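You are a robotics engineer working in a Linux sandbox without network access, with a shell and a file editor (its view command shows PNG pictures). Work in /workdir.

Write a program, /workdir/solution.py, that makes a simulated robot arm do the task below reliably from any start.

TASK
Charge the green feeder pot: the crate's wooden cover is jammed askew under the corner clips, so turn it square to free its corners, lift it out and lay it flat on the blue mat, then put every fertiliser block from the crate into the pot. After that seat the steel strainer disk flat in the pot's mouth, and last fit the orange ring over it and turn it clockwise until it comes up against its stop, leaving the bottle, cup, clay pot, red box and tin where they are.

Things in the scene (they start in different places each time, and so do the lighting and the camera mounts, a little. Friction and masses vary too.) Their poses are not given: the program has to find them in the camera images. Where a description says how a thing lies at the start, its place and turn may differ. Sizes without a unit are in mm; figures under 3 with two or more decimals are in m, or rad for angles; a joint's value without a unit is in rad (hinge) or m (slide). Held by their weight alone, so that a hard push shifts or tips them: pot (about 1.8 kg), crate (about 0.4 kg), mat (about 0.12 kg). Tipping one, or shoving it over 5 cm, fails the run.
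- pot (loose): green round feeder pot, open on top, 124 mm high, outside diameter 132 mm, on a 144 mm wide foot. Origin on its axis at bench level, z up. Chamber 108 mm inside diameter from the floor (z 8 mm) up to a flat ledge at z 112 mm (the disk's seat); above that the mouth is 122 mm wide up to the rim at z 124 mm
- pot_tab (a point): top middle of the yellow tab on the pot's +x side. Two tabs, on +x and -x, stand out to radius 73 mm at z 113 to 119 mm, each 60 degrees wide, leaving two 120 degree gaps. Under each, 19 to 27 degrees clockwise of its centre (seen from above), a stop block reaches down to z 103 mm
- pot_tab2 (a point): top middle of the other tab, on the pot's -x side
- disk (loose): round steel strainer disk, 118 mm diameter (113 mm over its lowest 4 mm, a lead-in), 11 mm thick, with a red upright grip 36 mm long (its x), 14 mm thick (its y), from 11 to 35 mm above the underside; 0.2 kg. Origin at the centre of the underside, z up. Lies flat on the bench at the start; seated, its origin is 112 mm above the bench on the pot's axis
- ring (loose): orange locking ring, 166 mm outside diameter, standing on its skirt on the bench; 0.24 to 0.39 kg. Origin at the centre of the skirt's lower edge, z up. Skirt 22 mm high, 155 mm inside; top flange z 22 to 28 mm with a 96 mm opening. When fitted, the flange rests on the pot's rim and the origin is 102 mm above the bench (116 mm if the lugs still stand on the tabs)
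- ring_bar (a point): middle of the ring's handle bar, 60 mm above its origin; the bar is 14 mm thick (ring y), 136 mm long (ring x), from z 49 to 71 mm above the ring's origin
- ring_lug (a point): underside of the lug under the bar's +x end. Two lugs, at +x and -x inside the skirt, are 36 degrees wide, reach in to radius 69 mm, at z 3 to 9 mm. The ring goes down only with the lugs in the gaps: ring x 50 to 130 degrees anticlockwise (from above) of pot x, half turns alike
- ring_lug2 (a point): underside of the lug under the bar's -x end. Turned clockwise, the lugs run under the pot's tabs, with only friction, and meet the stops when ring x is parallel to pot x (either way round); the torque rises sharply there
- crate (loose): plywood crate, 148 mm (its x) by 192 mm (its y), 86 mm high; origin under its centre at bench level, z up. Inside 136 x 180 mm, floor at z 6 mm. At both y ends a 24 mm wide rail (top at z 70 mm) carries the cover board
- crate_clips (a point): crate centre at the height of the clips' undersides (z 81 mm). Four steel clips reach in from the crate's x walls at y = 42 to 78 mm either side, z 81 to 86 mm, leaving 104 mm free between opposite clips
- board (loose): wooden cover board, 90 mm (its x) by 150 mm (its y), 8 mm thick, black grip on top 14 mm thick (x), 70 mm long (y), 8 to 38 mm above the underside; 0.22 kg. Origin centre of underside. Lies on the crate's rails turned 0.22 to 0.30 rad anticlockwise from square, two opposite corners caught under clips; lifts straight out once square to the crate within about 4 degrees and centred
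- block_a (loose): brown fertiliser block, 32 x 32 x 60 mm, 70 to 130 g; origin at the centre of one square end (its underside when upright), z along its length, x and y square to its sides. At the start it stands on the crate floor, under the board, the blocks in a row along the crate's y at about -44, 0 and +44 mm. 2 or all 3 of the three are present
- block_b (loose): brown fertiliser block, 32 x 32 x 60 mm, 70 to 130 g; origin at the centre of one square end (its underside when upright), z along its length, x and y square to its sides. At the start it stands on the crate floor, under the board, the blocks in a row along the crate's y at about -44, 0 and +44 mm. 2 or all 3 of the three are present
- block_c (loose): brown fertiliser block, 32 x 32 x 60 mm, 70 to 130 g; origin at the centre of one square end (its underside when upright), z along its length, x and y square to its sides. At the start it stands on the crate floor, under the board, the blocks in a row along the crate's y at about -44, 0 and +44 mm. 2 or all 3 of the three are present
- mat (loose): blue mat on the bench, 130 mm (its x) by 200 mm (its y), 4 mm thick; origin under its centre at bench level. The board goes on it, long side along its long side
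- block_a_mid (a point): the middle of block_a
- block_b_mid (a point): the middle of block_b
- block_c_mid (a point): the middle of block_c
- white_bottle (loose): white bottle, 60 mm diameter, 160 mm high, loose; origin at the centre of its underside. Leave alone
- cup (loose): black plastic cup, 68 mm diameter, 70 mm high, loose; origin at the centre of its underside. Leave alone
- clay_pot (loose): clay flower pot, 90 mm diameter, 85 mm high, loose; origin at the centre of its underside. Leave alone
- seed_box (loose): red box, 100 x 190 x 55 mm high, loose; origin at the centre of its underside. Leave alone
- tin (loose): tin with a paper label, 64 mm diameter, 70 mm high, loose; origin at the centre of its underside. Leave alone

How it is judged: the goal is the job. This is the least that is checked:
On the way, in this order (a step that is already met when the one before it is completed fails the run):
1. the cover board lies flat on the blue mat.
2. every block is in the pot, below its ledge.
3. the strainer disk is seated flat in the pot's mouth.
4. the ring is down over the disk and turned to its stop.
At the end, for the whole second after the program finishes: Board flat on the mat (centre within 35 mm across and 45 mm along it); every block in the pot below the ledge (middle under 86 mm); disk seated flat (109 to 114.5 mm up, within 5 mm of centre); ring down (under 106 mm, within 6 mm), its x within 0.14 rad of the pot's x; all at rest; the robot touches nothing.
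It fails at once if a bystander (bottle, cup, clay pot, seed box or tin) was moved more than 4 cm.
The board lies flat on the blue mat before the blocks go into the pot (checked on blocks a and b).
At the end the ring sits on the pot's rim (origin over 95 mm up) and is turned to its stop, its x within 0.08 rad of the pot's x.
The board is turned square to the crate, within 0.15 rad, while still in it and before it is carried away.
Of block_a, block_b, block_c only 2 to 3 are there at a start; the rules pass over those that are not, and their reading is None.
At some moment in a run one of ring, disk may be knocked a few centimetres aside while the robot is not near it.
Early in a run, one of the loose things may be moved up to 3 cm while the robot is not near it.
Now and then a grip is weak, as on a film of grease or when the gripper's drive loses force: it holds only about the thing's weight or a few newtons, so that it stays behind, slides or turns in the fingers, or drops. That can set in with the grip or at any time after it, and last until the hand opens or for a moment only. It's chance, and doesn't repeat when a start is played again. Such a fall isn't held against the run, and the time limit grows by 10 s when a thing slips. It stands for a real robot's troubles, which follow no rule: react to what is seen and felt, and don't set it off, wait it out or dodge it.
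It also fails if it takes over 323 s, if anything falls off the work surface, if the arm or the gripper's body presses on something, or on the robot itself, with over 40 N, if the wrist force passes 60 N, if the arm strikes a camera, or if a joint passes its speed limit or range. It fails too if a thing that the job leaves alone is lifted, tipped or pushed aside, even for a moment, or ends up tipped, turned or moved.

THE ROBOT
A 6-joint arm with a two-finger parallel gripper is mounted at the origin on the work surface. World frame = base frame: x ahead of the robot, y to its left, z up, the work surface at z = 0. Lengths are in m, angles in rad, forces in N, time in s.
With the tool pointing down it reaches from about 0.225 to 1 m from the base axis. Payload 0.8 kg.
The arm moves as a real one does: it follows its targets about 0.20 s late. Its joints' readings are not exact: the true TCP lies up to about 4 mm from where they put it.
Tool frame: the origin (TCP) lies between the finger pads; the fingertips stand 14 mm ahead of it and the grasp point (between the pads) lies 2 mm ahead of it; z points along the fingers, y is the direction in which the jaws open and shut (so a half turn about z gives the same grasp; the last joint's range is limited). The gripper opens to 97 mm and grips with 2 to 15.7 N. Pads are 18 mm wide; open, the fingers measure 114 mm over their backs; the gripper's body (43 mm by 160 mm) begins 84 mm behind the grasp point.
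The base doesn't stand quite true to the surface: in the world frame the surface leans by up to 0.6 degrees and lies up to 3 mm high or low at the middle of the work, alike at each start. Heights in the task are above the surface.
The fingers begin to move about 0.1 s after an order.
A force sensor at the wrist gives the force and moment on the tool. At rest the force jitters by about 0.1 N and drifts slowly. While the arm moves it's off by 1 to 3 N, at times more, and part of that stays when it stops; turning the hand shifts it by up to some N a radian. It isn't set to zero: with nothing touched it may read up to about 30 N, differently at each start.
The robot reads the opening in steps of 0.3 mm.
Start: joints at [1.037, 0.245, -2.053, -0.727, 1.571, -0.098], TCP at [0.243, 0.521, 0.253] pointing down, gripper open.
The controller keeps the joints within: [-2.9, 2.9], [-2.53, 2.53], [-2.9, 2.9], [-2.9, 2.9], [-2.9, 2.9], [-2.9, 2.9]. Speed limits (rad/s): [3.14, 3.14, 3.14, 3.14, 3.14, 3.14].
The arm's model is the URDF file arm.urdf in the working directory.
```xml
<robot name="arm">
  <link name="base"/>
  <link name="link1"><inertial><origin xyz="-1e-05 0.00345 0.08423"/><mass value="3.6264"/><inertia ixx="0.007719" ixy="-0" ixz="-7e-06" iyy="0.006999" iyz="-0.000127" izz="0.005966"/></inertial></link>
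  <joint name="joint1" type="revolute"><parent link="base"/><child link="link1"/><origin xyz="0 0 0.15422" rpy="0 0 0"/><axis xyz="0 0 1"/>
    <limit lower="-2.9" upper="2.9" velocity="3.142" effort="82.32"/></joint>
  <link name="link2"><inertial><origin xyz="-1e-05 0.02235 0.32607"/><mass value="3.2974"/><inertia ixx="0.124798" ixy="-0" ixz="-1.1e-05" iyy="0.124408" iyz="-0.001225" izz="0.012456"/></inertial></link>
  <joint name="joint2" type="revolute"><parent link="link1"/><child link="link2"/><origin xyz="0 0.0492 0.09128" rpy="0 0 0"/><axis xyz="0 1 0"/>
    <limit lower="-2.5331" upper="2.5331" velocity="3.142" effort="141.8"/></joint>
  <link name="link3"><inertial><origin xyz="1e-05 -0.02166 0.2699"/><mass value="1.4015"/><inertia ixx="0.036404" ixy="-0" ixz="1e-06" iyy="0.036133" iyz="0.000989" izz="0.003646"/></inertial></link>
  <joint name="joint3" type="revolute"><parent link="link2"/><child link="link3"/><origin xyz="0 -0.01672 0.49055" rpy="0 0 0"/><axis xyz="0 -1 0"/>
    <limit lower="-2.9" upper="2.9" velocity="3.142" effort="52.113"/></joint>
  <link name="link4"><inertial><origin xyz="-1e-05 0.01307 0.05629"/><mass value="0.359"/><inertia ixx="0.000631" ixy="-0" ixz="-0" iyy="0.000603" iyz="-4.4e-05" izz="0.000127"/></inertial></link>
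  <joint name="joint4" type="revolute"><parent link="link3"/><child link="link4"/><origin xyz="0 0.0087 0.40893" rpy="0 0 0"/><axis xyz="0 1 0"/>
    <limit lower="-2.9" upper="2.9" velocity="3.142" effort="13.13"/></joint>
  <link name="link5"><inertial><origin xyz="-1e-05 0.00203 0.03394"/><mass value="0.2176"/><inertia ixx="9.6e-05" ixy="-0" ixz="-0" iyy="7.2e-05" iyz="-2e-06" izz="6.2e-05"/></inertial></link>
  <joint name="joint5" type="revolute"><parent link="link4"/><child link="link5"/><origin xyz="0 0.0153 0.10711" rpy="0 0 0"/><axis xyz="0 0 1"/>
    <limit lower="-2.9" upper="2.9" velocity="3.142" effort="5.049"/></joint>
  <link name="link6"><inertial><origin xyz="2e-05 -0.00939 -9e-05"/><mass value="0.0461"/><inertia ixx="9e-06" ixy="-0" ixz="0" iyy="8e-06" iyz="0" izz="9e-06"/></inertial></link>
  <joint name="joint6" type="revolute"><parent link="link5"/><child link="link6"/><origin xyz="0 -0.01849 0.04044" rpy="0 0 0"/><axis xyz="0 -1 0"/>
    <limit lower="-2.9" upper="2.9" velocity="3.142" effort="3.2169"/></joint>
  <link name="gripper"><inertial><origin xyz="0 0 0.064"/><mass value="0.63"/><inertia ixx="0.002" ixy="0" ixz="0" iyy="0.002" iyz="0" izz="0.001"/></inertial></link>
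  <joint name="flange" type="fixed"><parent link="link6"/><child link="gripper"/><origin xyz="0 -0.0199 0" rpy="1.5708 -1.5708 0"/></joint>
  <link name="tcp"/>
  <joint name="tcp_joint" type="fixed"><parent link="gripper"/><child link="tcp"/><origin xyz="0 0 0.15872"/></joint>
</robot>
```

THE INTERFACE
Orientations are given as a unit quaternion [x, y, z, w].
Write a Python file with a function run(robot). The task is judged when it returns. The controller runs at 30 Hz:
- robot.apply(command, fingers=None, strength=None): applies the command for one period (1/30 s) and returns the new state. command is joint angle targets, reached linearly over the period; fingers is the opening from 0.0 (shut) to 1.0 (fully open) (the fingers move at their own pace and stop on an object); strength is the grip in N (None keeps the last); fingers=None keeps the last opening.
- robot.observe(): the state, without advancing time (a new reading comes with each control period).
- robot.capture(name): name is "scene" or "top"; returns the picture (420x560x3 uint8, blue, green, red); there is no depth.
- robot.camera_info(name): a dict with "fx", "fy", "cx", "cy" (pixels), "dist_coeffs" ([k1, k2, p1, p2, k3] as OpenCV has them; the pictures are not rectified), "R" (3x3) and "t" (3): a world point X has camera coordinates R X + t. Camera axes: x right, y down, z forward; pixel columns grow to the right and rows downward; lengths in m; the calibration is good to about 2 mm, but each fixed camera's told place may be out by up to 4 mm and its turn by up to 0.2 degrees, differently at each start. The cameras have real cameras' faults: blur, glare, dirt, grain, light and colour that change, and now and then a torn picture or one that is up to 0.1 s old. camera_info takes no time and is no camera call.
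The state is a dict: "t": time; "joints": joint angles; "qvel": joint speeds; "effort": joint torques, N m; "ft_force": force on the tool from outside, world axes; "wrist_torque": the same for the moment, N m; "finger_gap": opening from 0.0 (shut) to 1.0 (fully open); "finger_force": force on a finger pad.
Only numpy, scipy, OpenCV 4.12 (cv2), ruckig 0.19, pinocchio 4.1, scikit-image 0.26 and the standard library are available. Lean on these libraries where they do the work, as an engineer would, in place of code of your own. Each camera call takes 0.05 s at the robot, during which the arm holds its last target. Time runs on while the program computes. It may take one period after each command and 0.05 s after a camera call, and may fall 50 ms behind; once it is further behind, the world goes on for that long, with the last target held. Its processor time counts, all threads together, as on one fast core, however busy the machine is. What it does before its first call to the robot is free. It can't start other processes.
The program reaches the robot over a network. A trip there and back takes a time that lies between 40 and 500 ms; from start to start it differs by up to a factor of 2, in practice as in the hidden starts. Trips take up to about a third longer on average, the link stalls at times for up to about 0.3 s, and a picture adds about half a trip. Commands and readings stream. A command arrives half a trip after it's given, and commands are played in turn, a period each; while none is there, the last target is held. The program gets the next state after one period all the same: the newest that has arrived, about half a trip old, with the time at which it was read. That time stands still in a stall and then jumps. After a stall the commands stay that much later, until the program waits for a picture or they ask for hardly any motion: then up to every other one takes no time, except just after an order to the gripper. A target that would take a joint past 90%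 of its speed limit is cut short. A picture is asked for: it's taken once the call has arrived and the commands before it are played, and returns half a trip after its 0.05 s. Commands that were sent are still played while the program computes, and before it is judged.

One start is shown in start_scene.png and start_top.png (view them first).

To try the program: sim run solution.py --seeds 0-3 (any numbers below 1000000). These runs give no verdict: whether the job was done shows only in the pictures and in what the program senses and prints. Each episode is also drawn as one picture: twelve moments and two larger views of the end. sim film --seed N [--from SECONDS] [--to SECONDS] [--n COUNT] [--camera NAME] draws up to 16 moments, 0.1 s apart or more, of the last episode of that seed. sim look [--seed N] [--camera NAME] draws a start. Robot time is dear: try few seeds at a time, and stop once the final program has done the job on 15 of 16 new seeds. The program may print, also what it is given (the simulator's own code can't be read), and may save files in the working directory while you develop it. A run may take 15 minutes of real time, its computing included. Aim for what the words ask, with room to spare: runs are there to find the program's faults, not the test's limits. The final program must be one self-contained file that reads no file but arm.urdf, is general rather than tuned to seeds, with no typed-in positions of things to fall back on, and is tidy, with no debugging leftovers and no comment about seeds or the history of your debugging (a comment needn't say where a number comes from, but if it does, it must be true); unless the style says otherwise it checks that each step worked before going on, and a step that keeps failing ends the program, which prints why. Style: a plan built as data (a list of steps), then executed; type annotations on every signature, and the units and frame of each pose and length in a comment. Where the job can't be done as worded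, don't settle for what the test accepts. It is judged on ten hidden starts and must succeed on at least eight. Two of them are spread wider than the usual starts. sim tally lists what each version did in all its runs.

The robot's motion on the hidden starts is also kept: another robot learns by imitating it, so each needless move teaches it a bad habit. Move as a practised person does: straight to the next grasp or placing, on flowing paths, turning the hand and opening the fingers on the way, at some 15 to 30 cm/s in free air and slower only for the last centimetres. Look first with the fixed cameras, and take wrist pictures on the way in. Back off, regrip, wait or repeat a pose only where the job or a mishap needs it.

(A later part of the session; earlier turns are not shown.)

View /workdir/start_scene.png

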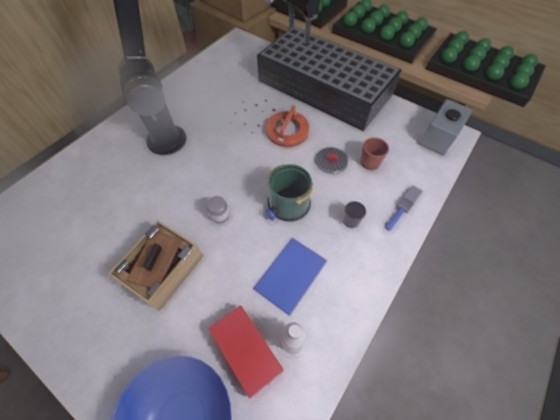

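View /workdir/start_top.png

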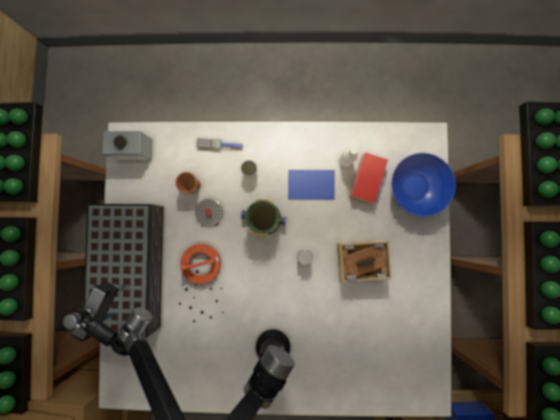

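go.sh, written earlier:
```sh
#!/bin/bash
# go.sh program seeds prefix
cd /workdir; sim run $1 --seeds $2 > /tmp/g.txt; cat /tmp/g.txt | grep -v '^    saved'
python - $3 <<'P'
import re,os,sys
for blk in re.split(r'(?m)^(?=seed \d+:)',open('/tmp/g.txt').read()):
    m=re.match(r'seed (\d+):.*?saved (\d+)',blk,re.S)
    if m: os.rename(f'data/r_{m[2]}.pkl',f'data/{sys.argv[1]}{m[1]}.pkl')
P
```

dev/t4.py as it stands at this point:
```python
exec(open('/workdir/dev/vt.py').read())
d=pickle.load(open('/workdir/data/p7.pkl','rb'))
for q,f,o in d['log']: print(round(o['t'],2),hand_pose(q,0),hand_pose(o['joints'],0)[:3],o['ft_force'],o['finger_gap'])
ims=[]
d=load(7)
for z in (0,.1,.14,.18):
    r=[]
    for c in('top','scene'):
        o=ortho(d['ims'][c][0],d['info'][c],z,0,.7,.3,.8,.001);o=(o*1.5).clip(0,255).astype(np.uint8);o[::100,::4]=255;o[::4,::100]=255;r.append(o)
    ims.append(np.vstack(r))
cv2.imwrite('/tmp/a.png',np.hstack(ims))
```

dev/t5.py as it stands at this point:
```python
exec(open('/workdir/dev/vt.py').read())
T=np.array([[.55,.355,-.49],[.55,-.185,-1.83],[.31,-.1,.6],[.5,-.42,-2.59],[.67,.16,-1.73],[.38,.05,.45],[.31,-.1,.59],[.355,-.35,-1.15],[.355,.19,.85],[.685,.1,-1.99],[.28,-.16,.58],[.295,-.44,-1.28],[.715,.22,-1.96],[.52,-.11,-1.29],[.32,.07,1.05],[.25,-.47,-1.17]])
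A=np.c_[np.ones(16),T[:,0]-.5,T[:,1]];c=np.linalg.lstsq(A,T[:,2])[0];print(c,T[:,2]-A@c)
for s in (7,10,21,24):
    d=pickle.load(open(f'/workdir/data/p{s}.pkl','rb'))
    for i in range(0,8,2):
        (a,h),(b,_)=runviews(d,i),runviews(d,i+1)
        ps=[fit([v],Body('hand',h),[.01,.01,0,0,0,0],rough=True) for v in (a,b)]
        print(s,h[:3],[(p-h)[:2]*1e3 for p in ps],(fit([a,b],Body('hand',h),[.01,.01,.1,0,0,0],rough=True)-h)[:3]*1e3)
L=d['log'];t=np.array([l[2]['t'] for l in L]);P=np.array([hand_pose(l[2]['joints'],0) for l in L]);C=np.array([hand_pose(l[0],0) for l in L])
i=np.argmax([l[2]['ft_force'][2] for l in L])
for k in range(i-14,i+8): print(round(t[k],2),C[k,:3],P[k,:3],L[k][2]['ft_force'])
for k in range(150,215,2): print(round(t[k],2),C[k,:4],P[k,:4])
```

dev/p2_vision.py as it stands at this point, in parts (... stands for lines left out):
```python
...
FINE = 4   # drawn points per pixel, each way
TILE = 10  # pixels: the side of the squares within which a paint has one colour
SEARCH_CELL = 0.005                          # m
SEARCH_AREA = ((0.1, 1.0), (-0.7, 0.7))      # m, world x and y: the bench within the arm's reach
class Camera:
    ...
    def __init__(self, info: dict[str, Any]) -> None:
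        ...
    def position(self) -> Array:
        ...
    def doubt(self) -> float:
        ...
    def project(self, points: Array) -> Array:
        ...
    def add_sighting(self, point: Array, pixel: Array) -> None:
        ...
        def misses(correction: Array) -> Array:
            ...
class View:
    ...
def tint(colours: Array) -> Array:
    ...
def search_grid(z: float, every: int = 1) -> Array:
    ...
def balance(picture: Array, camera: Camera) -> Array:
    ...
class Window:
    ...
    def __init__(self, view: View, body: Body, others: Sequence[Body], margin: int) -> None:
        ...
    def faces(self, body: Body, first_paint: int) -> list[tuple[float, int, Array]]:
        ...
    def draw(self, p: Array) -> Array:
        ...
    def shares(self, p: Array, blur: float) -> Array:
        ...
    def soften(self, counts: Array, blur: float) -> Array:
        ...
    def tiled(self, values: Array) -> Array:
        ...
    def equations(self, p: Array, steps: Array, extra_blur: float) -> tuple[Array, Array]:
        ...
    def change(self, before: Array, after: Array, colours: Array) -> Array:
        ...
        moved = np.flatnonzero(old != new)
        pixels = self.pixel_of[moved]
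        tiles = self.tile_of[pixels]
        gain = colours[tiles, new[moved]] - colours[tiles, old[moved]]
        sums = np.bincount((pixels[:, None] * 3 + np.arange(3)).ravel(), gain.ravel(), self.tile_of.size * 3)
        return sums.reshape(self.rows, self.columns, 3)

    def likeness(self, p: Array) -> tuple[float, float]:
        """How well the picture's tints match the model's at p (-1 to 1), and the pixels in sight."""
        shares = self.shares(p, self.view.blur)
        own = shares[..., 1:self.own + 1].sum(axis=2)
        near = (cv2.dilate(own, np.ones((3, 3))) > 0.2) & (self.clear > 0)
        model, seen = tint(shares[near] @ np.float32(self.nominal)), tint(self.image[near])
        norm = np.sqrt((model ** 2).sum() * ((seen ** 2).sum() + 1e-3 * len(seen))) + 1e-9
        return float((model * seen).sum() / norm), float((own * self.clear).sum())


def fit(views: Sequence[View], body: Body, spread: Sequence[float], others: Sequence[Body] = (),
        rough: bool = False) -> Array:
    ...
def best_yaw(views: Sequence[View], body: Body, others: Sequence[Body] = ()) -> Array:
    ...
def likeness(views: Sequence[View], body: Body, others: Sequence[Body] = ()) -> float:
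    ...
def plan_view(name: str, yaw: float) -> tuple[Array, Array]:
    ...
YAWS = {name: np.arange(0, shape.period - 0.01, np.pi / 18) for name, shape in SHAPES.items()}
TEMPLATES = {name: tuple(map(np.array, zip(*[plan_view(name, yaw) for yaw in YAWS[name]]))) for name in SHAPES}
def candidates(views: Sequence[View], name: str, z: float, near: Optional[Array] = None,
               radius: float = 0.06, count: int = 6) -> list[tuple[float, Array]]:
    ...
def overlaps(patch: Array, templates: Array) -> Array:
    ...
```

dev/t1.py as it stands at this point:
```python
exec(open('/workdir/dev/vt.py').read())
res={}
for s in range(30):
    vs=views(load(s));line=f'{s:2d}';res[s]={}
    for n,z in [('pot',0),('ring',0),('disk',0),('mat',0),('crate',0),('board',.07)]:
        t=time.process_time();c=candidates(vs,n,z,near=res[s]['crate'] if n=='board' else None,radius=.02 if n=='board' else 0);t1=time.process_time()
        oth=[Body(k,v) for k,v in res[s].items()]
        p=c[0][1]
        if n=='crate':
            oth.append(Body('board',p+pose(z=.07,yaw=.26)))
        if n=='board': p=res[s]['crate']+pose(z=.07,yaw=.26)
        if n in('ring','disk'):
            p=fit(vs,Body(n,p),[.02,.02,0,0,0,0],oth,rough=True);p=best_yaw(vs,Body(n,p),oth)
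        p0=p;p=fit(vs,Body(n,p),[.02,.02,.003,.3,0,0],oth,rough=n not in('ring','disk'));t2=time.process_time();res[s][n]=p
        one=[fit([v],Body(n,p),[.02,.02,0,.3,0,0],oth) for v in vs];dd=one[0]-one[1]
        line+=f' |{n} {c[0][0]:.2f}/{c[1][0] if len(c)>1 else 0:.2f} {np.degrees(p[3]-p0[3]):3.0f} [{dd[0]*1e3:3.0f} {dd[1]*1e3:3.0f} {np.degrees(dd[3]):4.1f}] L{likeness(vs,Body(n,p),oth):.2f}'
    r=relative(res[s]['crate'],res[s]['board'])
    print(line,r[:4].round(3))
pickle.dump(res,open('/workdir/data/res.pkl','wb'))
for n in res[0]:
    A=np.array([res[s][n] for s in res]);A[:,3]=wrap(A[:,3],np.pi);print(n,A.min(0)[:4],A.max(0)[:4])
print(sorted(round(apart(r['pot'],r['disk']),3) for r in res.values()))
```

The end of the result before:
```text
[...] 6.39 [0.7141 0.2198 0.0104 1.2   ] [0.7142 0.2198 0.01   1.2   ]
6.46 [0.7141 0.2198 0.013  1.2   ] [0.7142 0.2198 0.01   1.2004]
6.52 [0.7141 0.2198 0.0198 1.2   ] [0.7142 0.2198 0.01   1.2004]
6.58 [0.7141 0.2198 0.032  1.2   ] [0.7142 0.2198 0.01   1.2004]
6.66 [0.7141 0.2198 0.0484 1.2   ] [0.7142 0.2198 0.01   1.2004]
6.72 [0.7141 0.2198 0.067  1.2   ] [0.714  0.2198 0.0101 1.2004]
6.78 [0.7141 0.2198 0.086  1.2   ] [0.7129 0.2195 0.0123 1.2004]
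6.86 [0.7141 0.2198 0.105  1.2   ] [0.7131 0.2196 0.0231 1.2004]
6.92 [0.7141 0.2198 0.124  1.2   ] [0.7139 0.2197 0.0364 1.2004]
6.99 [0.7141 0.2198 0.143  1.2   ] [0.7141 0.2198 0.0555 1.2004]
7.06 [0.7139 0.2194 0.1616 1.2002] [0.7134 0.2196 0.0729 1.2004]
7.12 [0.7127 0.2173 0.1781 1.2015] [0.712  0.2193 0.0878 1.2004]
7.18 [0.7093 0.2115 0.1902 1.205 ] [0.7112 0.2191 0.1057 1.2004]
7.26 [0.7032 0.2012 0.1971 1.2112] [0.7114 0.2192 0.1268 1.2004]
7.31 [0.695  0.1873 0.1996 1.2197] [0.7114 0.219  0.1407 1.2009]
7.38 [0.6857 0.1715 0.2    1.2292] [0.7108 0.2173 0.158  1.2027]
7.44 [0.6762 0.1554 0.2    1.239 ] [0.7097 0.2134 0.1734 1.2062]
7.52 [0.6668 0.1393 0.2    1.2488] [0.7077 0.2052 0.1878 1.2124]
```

```bash
cd /workdir; cat > dev/t6.py <<'E'
exec(open('/workdir/dev/vt.py').read())
ims=[]
for s in (7,10,21,24):
    d=pickle.load(open(f'/workdir/data/p{s}.pkl','rb'))
    for i in range(0,8):
        v,h=runviews(d,i)
        p=fit([v],Body('hand',h),[.01,.01,0,0,0,0],rough=True)
        ims.append(show([v],Body('hand',p),S=330))
ims+=ims[:4]
cv2.imwrite('/tmp/a.png',np.vstack([np.hstack(ims[i*6:i*6+6]) for i in range(6)]))
E
python dev/t6.py
```

View /tmp/a.png

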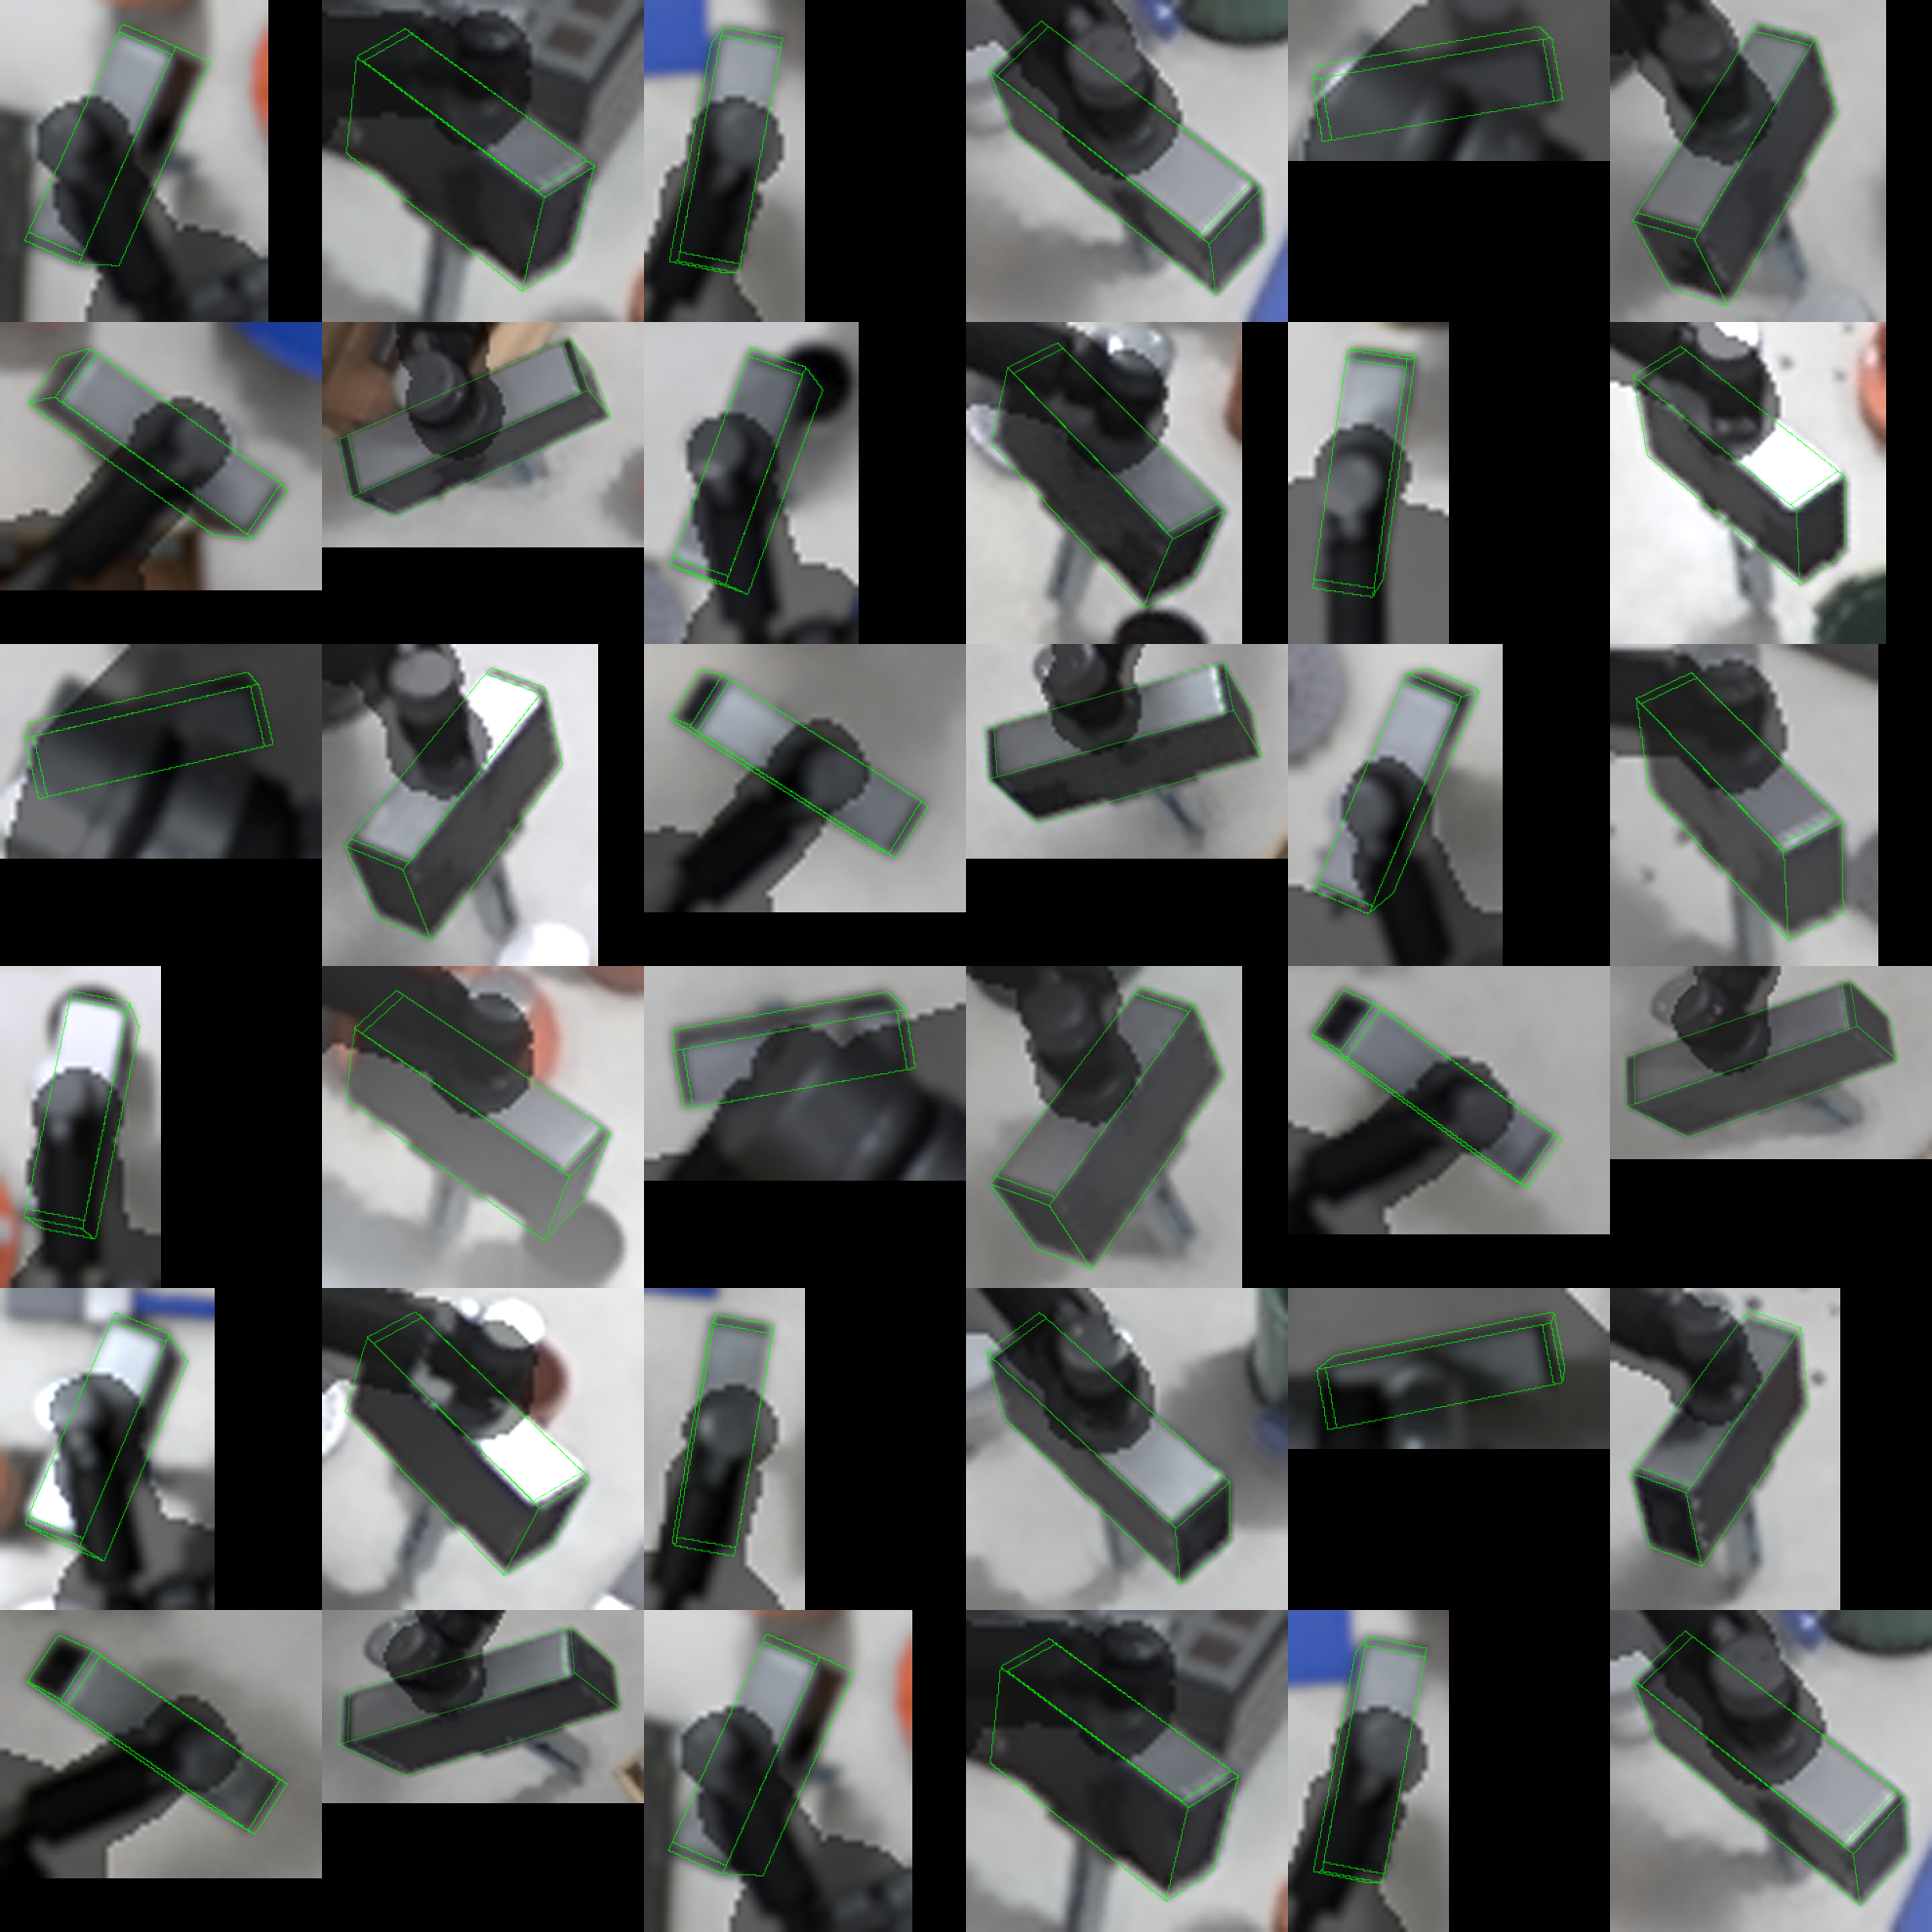

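```bash
cd /workdir; cat > dev/p4_job.py <<'E'
# ------------------------------------------------------------------------------------ scene

BLUR = {"top": 1.15, "scene": 0.92}  # pixels
LEVEL = (0.02, 0.02, 0.002, 0.3, 0.0, 0.0)       # fit spreads for a thing that lies flat
ANYHOW = (0.02, 0.02, 0.03, 0.3, 0.15, 0.15)     # and for one that may lie on something, or lean
LEAST_LIKENESS = {"disk": 0.42, "pot": 0.55, "ring": 0.7, "crate": 0.7, "board": 0.8, "mat": 0.8}


def above_bench(p: Array, height: float = 0.0) -> Array:
    """The pose put at a height (m) above the bench, whose plane was measured by touch."""
    return at_height(p, height - 0.0009 - 0.0085 * (p[X] - 0.5) + 0.004 * p[Y])


def height_of(p: Array) -> float:
    """A pose's height (m) above the bench."""
    return float(p[Z] - above_bench(p)[Z])


def lean(p: Array) -> float:
    """A pose's angle (rad) from level."""
    return float(np.linalg.norm(p[TILT]))


class Scene:
    """What the cameras last showed, and where the things are believed to be."""

    def __init__(self, arm: Arm) -> None:
        self.arm = arm
        self.cameras = {name: Camera(arm.robot.camera_info(name)) for name in BLUR}
        self.views: list[View] = []
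        self.things: dict[str, Body] = {}

    def __getitem__(self, name: str) -> Array:
        """A thing's last known pose (world frame)."""
        return self.things[name].pose

    def look(self, calibrate: bool = True) -> None:
        """Takes a picture with each camera and, if the hand is still, corrects the camera by it."""
        self.views = []
        for name, camera in self.cameras.items():
            picture = self.arm.robot.capture(name)
            state = self.arm.state = self.arm.robot.observe()
            masks = robot_masks(camera, picture.shape[:2], state["joints"], self.arm.gap)
            view = View(camera, balance(picture, camera), *masks, BLUR[name])
            self.views.append(view)
            if calibrate and np.abs(state["qvel"]).max() < 0.015:
                self.sight_hand(view, Body("hand", self.arm.actual))

    @staticmethod
    def sight_hand(view: View, hand: Body) -> None:
        """Tells the view's camera where it saw the hand, if enough of the hand is in sight."""
        if Window(view, hand, (), 0).in_sight(hand.pose) < 0.45:
            return
        seen = fit([view], hand, (0.008, 0.008, 0, 0, 0, 0), rough=not view.camera.sightings)
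        middle = pose(z=hand.shape.key_height)
        view.camera.add_sighting(compose(hand.pose, middle)[:3], view.camera.project(compose(seen, middle)[:3]))

    def others(self, key: str) -> list[Body]:
        """All the known things but one."""
        return [body for other, body in self.things.items() if other != key]

    def settle(self, name: str, guess: Array, spread: Sequence[float], rough: bool) -> tuple[float, Array]:
        """The likeness and the pose that come of fitting a thing from a guess."""
        others = self.others(name)
        if rough and name in ("ring", "disk"):
            guess = fit(self.views, Body(name, guess), np.multiply(spread, (1, 1, 1, 0, 0, 0)), others, rough=True)
            guess, rough = best_yaw(self.views, Body(name, guess), others), False
        found = fit(self.views, Body(name, guess), spread, others, rough)
        return likeness(self.views, Body(name, found), others), found

    def accept(self, name: str, results: Sequence[tuple[float, Array]]) -> Array:
        """Keeps the likeliest of some fits as the thing's pose, if it is likely enough."""
        score, found = max(results, key=lambda result: result[0], default=(0.0, pose()))
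        DBG(self.arm, name, score, found)
        if score < LEAST_LIKENESS[name]:
            raise Mishap(f"cannot see the {name}")
        self.things[name] = Body(name, found)
        return found

    def find(self, name: str) -> Array:
        """Searches the whole bench for a thing that stands on it."""
        found = candidates(self.views, name, 0.0)
        guesses = [above_bench(p) for score, p in found[:3] if score > found[0][0] - 0.06]
        return self.accept(name, [self.settle(name, p, LEVEL, rough=True) for p in guesses])

    def track(self, name: str) -> Array:
        """Finds a thing again where it stood, or a few centimetres from there."""
        last = self[name]
        shifted = [p for _, p in candidates(self.views, name, last[Z], last, count=1) if apart(p, last) > 0.012]
        return self.accept(name, [self.settle(name, p, LEVEL, rough=p is not last) for p in [last] + shifted])

    def refit(self, name: str, guess: Array, spread: Sequence[float], rough: bool = False) -> Array:
        """Measures a thing that should be at about the given pose."""
        others = self.others(name)
        found = fit(self.views, Body(name, guess), spread, others, rough)
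        return self.accept(name, [(likeness(self.views, Body(name, found), others), found)])


def DBG(arm, *a):
    print(f"{arm.state['t']:.2f}", *[np.round(x, 4).tolist() if not isinstance(x, str) else x for x in a])


def run(robot):
    arm = Arm(robot); sc = Scene(arm)
    sc.look(False)
    for n in ("pot", "mat", "crate"): sc.find(n)
    sc.refit("board", sc["crate"] + pose(z=.07, yaw=.26), LEVEL)
    g = above_bench(sc["board"], .07 + .027); g[YAW] = arm.reachable_yaw(g + pose(yaw=np.pi / 2))
    arm.opening = .045
    arm.move(at_height(g, .185), FREE); arm.move(g + pose(z=.05), FREE, stop=True); arm.wait(.15)
    sc.look(); c0 = sc["crate"]; sc.track("crate")
    sc.refit("board", compose(sc["crate"], relative(c0, sc["board"])), LEVEL)
    g = above_bench(sc["board"], .07 + .027); g[YAW] = arm.reachable_yaw(g + pose(yaw=np.pi / 2))
    arm.move(g, NEAR, stop=True); arm.opening = 0; arm.wait(.15); sc.look(); sc.track("mat"); arm.wait(.1)
    DBG(arm, 'gap', arm.gap)
    s = above_bench(sc["crate"], .07 + .028); s[YAW] = arm.reachable_yaw(s + pose(yaw=np.pi / 2))
    arm.move(s, CLOSE, turn_rate=.6, stop=True)
    arm.move(s + pose(z=.02), .035)
    arm.move(at_height(s, .2), FREE)
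    m = above_bench(sc["mat"], .004 + .028); m[YAW] = arm.reachable_yaw(m + pose(yaw=np.pi / 2))
    arm.move(at_height(m, .2), FREE); arm.move(m + pose(z=.012), FREE); arm.move(m, CLOSE, stop=True); arm.wait(.1)
    arm.opening = .045; arm.wait(.1); sc.look()
    sc.refit("board", above_bench(sc["mat"], .004), ANYHOW)
    arm.move(at_height(m, .1), FREE, stop=True)
E
python - <<'E'
s=open('/workdir/dev/p2_vision.py').read()
s=s.replace('''    def likeness(self''','''    def in_sight(self, p: Array) -> float:
        """The share of the body at pose p that the robot does not hide."""
        paints = self.draw(p)
        pixels = self.pixel_of[(paints > 0) & (paints <= self.own)]
        return float(self.clear.ravel()[pixels].sum() / (len(pixels) + 1))

    def likeness(self''')
open('/workdir/dev/p2_vision.py','w').write(s)
E
cat > dev/build.sh <<'E'
cd /workdir/dev; cat p0_head.py p1_shapes.py p2_vision.py p3_kin.py p4_job.py $(ls p5_*.py 2>/dev/null) logwrap.py > cur.py
E
sh dev/build.sh; dev/go.sh dev/cur.py 0-1 b
```

```text
seed 0: ran (13.27 s, 0.4 s of it while the program computed)
  peaks (forces smoothed over 0.04 s; joint_speed as a share of its limit): {'wrist_N': 9.12, 'joint_speed': 0.32}
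  printed:
    0.37 pot 0.8026 [0.5006, -0.104, -0.0016, 2.6536, 0.0, 0.0]
    0.37 mat 0.9639 [0.6789, -0.02, 0.0023, 0.1139, 0.0, 0.0]
    0.37 crate 0.9001 [0.5393, -0.3441, 0.0021, 0.2743, 0.0, 0.0]
    0.37 board 0.974 [0.539, -0.3424, 0.0754, 0.4911, 0.0, 0.0]
    4.99 crate 0.8857 [0.5406, -0.3453, 0.0021, 0.2714, 0.0, 0.0]
    4.99 board 0.9627 [0.5415, -0.3436, 0.0751, 0.4907, 0.0, 0.0]
    6.38 mat 0.9623 [0.6792, -0.0196, 0.0031, 0.1148, 0.0, 0.0]
    6.47 gap 0.0139
    11.21 board 0.912 [0.681, -0.0146, 0.0013, 0.1131, 0.0184, -0.0343]
seed 1: ran (13.17 s, 0.35 s of it while the program computed)
  peaks (forces smoothed over 0.04 s; joint_speed as a share of its limit): {'wrist_N': 11.12, 'joint_speed': 0.32}
  printed:
    0.42 pot 0.8591 [0.4924, 0.0738, -0.0026, 0.448, 0.0, 0.0]
    0.42 mat 0.9876 [0.7068, -0.0012, -0.0081, -0.0522, 0.0, 0.0]
    0.42 crate 0.9167 [0.5539, -0.2224, -0.0007, 0.3003, 0.0, 0.0]
    0.42 board 0.9753 [0.5561, -0.2268, 0.0688, 0.5542, 0.0, 0.0]
    4.77 crate 0.9212 [0.5552, -0.2255, -0.0008, 0.299, 0.0, 0.0]
    4.77 board 0.9736 [0.5565, -0.2293, 0.0678, 0.553, 0.0, 0.0]
    6.30 mat 0.9883 [0.7065, -0.0023, -0.0085, -0.0523, 0.0, 0.0]
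    6.40 gap 0.0139
    11.06 board 0.9102 [0.7097, -0.0017, 0.0029, -0.0588, -0.0156, 0.0364]
seed 0 drawn, picture: /workdir/pics/film_44_0.png
seed 1 drawn, picture: /workdir/pics/film_44_1.png
2 run
```

```bash
cd /workdir; dev/go.sh dev/cur.py 8-13 b | grep -E 'seed.*ran|peaks|stopped|rror|gap'; cat > dev/t7.py <<'E'
exec(open('/workdir/dev/vt.py').read())
res=pickle.load(open('/workdir/data/res.pkl','rb'))
ims=[]
for s in (0,1,8,9,10,11,12,13):
    d=pickle.load(open(f'/workdir/data/b{s}.pkl','rb'))
    for i in (-2,-1):
        v,h=runviews(d,i);c=fit([v],Body('crate',res[s]['crate']),[.01,.01,0,.1,0,0],rough=True)
        g=np.arange(-.12,.12,.0005);P=np.stack([*np.meshgrid(g,-g),np.full((480,480),.066)],-1)
        uv=v.camera.project(P@rotation(c).T+c[:3]).astype(np.float32);im=cv2.remap(v.image,uv,None,cv2.INTER_CUBIC)
        print(s,i,[im[240+k*88-10:240+k*88+10,230:250].mean((0,1)).round(2) for k in(-1,0,1)],im[230:250,150:170].mean((0,1)).round(2))
        im=(im*300).clip(0,255).astype(np.uint8);ims.append(im)
cv2.imwrite('/tmp/a.png',np.vstack([np.hstack(ims[i*4:i*4+4]) for i in range(4)]))
E
python dev/t7.py
```

View /tmp/a.png

```text
seed 8: ran (14.14 s, 0.4 s of it while the program computed)
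  peaks (forces smoothed over 0.04 s; joint_speed as a share of its limit): {'wrist_N': 8.99, 'joint_speed': 0.28}
    7.05 gap 0.0139
seed 9: ran (13.46 s, 0.42 s of it while the program computed)
  peaks (forces smoothed over 0.04 s; joint_speed as a share of its limit): {'wrist_N': 10.6, 'joint_speed': 0.34}
    6.79 gap 0.0139
seed 10: ran (13.54 s, 0.36 s of it while the program computed)
  peaks (forces smoothed over 0.04 s; joint_speed as a share of its limit): {'wrist_N': 12.04, 'joint_speed': 0.31}
    6.92 gap 0.0139
seed 11: ran (14.39 s, 0.66 s of it while the program computed)
  peaks (forces smoothed over 0.04 s; joint_speed as a share of its limit): {'wrist_N': 15.86, 'joint_speed': 0.28}
    7.02 gap 0.0139
seed 12: ran (14.3 s, 0.53 s of it while the program computed)
  peaks (forces smoothed over 0.04 s; joint_speed as a share of its limit): {'wrist_N': 11.64, 'joint_speed': 0.34}
    6.93 gap 0.0139
seed 13: ran (14.79 s, 0.57 s of it while the program computed)
  peaks (forces smoothed over 0.04 s; joint_speed as a share of its limit): {'wrist_N': 13.31, 'joint_speed': 0.29}
    7.22 gap 0.0139
0 -2 [array([0.37, 0.41, 0.5 ], dtype=float32), array([0.35, 0.39, 0.48], dtype=float32), array([0.33, 0.36, 0.44], dtype=float32)] [0.52 0.67 0.79]
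0 -1 [array([0.45, 0.49, 0.57], dtype=float32), array([0.47, 0.49, 0.57], dtype=float32), array([0.42, 0.44, 0.51], dtype=float32)] [0.38 0.48 0.55]
1 -2 [array([0.26, 0.31, 0.38], dtype=float32), array([0.26, 0.31, 0.39], dtype=float32), array([0.28, 0.32, 0.39], dtype=float32)] [0.35 0.49 0.55]
1 -1 [array([0.43, 0.47, 0.53], dtype=float32), array([0.41, 0.45, 0.52], dtype=float32), array([0.43, 0.46, 0.53], dtype=float32)] [0.41 0.52 0.58]
8 -2 [array([0.47, 0.53, 0.65], dtype=float32), array([0.34, 0.44, 0.56], dtype=float32), array([0.37, 0.45, 0.56], dtype=float32)] [0.63 0.84 0.98]
8 -1 [array([0.62, 0.64, 0.72], dtype=float32), array([0.49, 0.53, 0.64], dtype=float32), array([0.5 , 0.54, 0.64], dtype=float32)] [0.31 0.38 0.44]
9 -2 [array([0.46, 0.51, 0.62], dtype=float32), array([0.47, 0.66, 0.74], dtype=float32), array([0.43, 0.55, 0.6 ], dtype=float32)] [0.5  0.74 0.81]
9 -1 [array([0.39, 0.44, 0.53], dtype=float32), array([0.56, 0.69, 0.78], dtype=float32), array([0.34, 0.38, 0.47], dtype=float32)] [0.3  0.42 0.48]
10 -2 [array([0.29, 0.33, 0.4 ], dtype=float32), array([0.42, 0.54, 0.64], dtype=float32), array([0.31, 0.35, 0.43], dtype=float32)] [0.38 0.5  0.6 ]
10 -1 [array([0.42, 0.45, 0.51], dtype=float32), array([0.45, 0.54, 0.62], dtype=float32), array([0.38, 0.41, 0.49], dtype=float32)] [0.35 0.43 0.49]
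11 -2 [array([0.86, 0.91, 0.94], dtype=float32), array([0.8 , 0.87, 0.92], dtype=float32), array([0.84, 0.95, 0.97], dtype=float32)] [0.83 0.95 0.98]
11 -1 [array([0.72, 0.73, 0.79], dtype=float32), array([0.52, 0.56, 0.64], dtype=float32), array([0.7 , 0.84, 0.92], dtype=float32)] [0.27 0.34 0.4 ]
12 -2 [array([0.42, 0.48, 0.59], dtype=float32), array([0.42, 0.49, 0.62], dtype=float32), array([0.5 , 0.54, 0.65], dtype=float32)] [0.67 0.87 1.01]
12 -1 [array([0.43, 0.49, 0.61], dtype=float32), array([0.46, 0.51, 0.64], dtype=float32), array([0.47, 0.52, 0.64], dtype=float32)] [0.53 0.68 0.79]
13 -2 [array([0.31, 0.39, 0.45], dtype=float32), array([0.32, 0.37, 0.44], dtype=float32), array([0.3 , 0.33, 0.42], dtype=float32)] [0.51 0.65 0.79]
13 -1 [array([0.35, 0.4 , 0.49], dtype=float32), array([0.35, 0.4 , 0.49], dtype=float32), array([0.34, 0.39, 0.48], dtype=float32)] [0.29 0.37 0.46]
```

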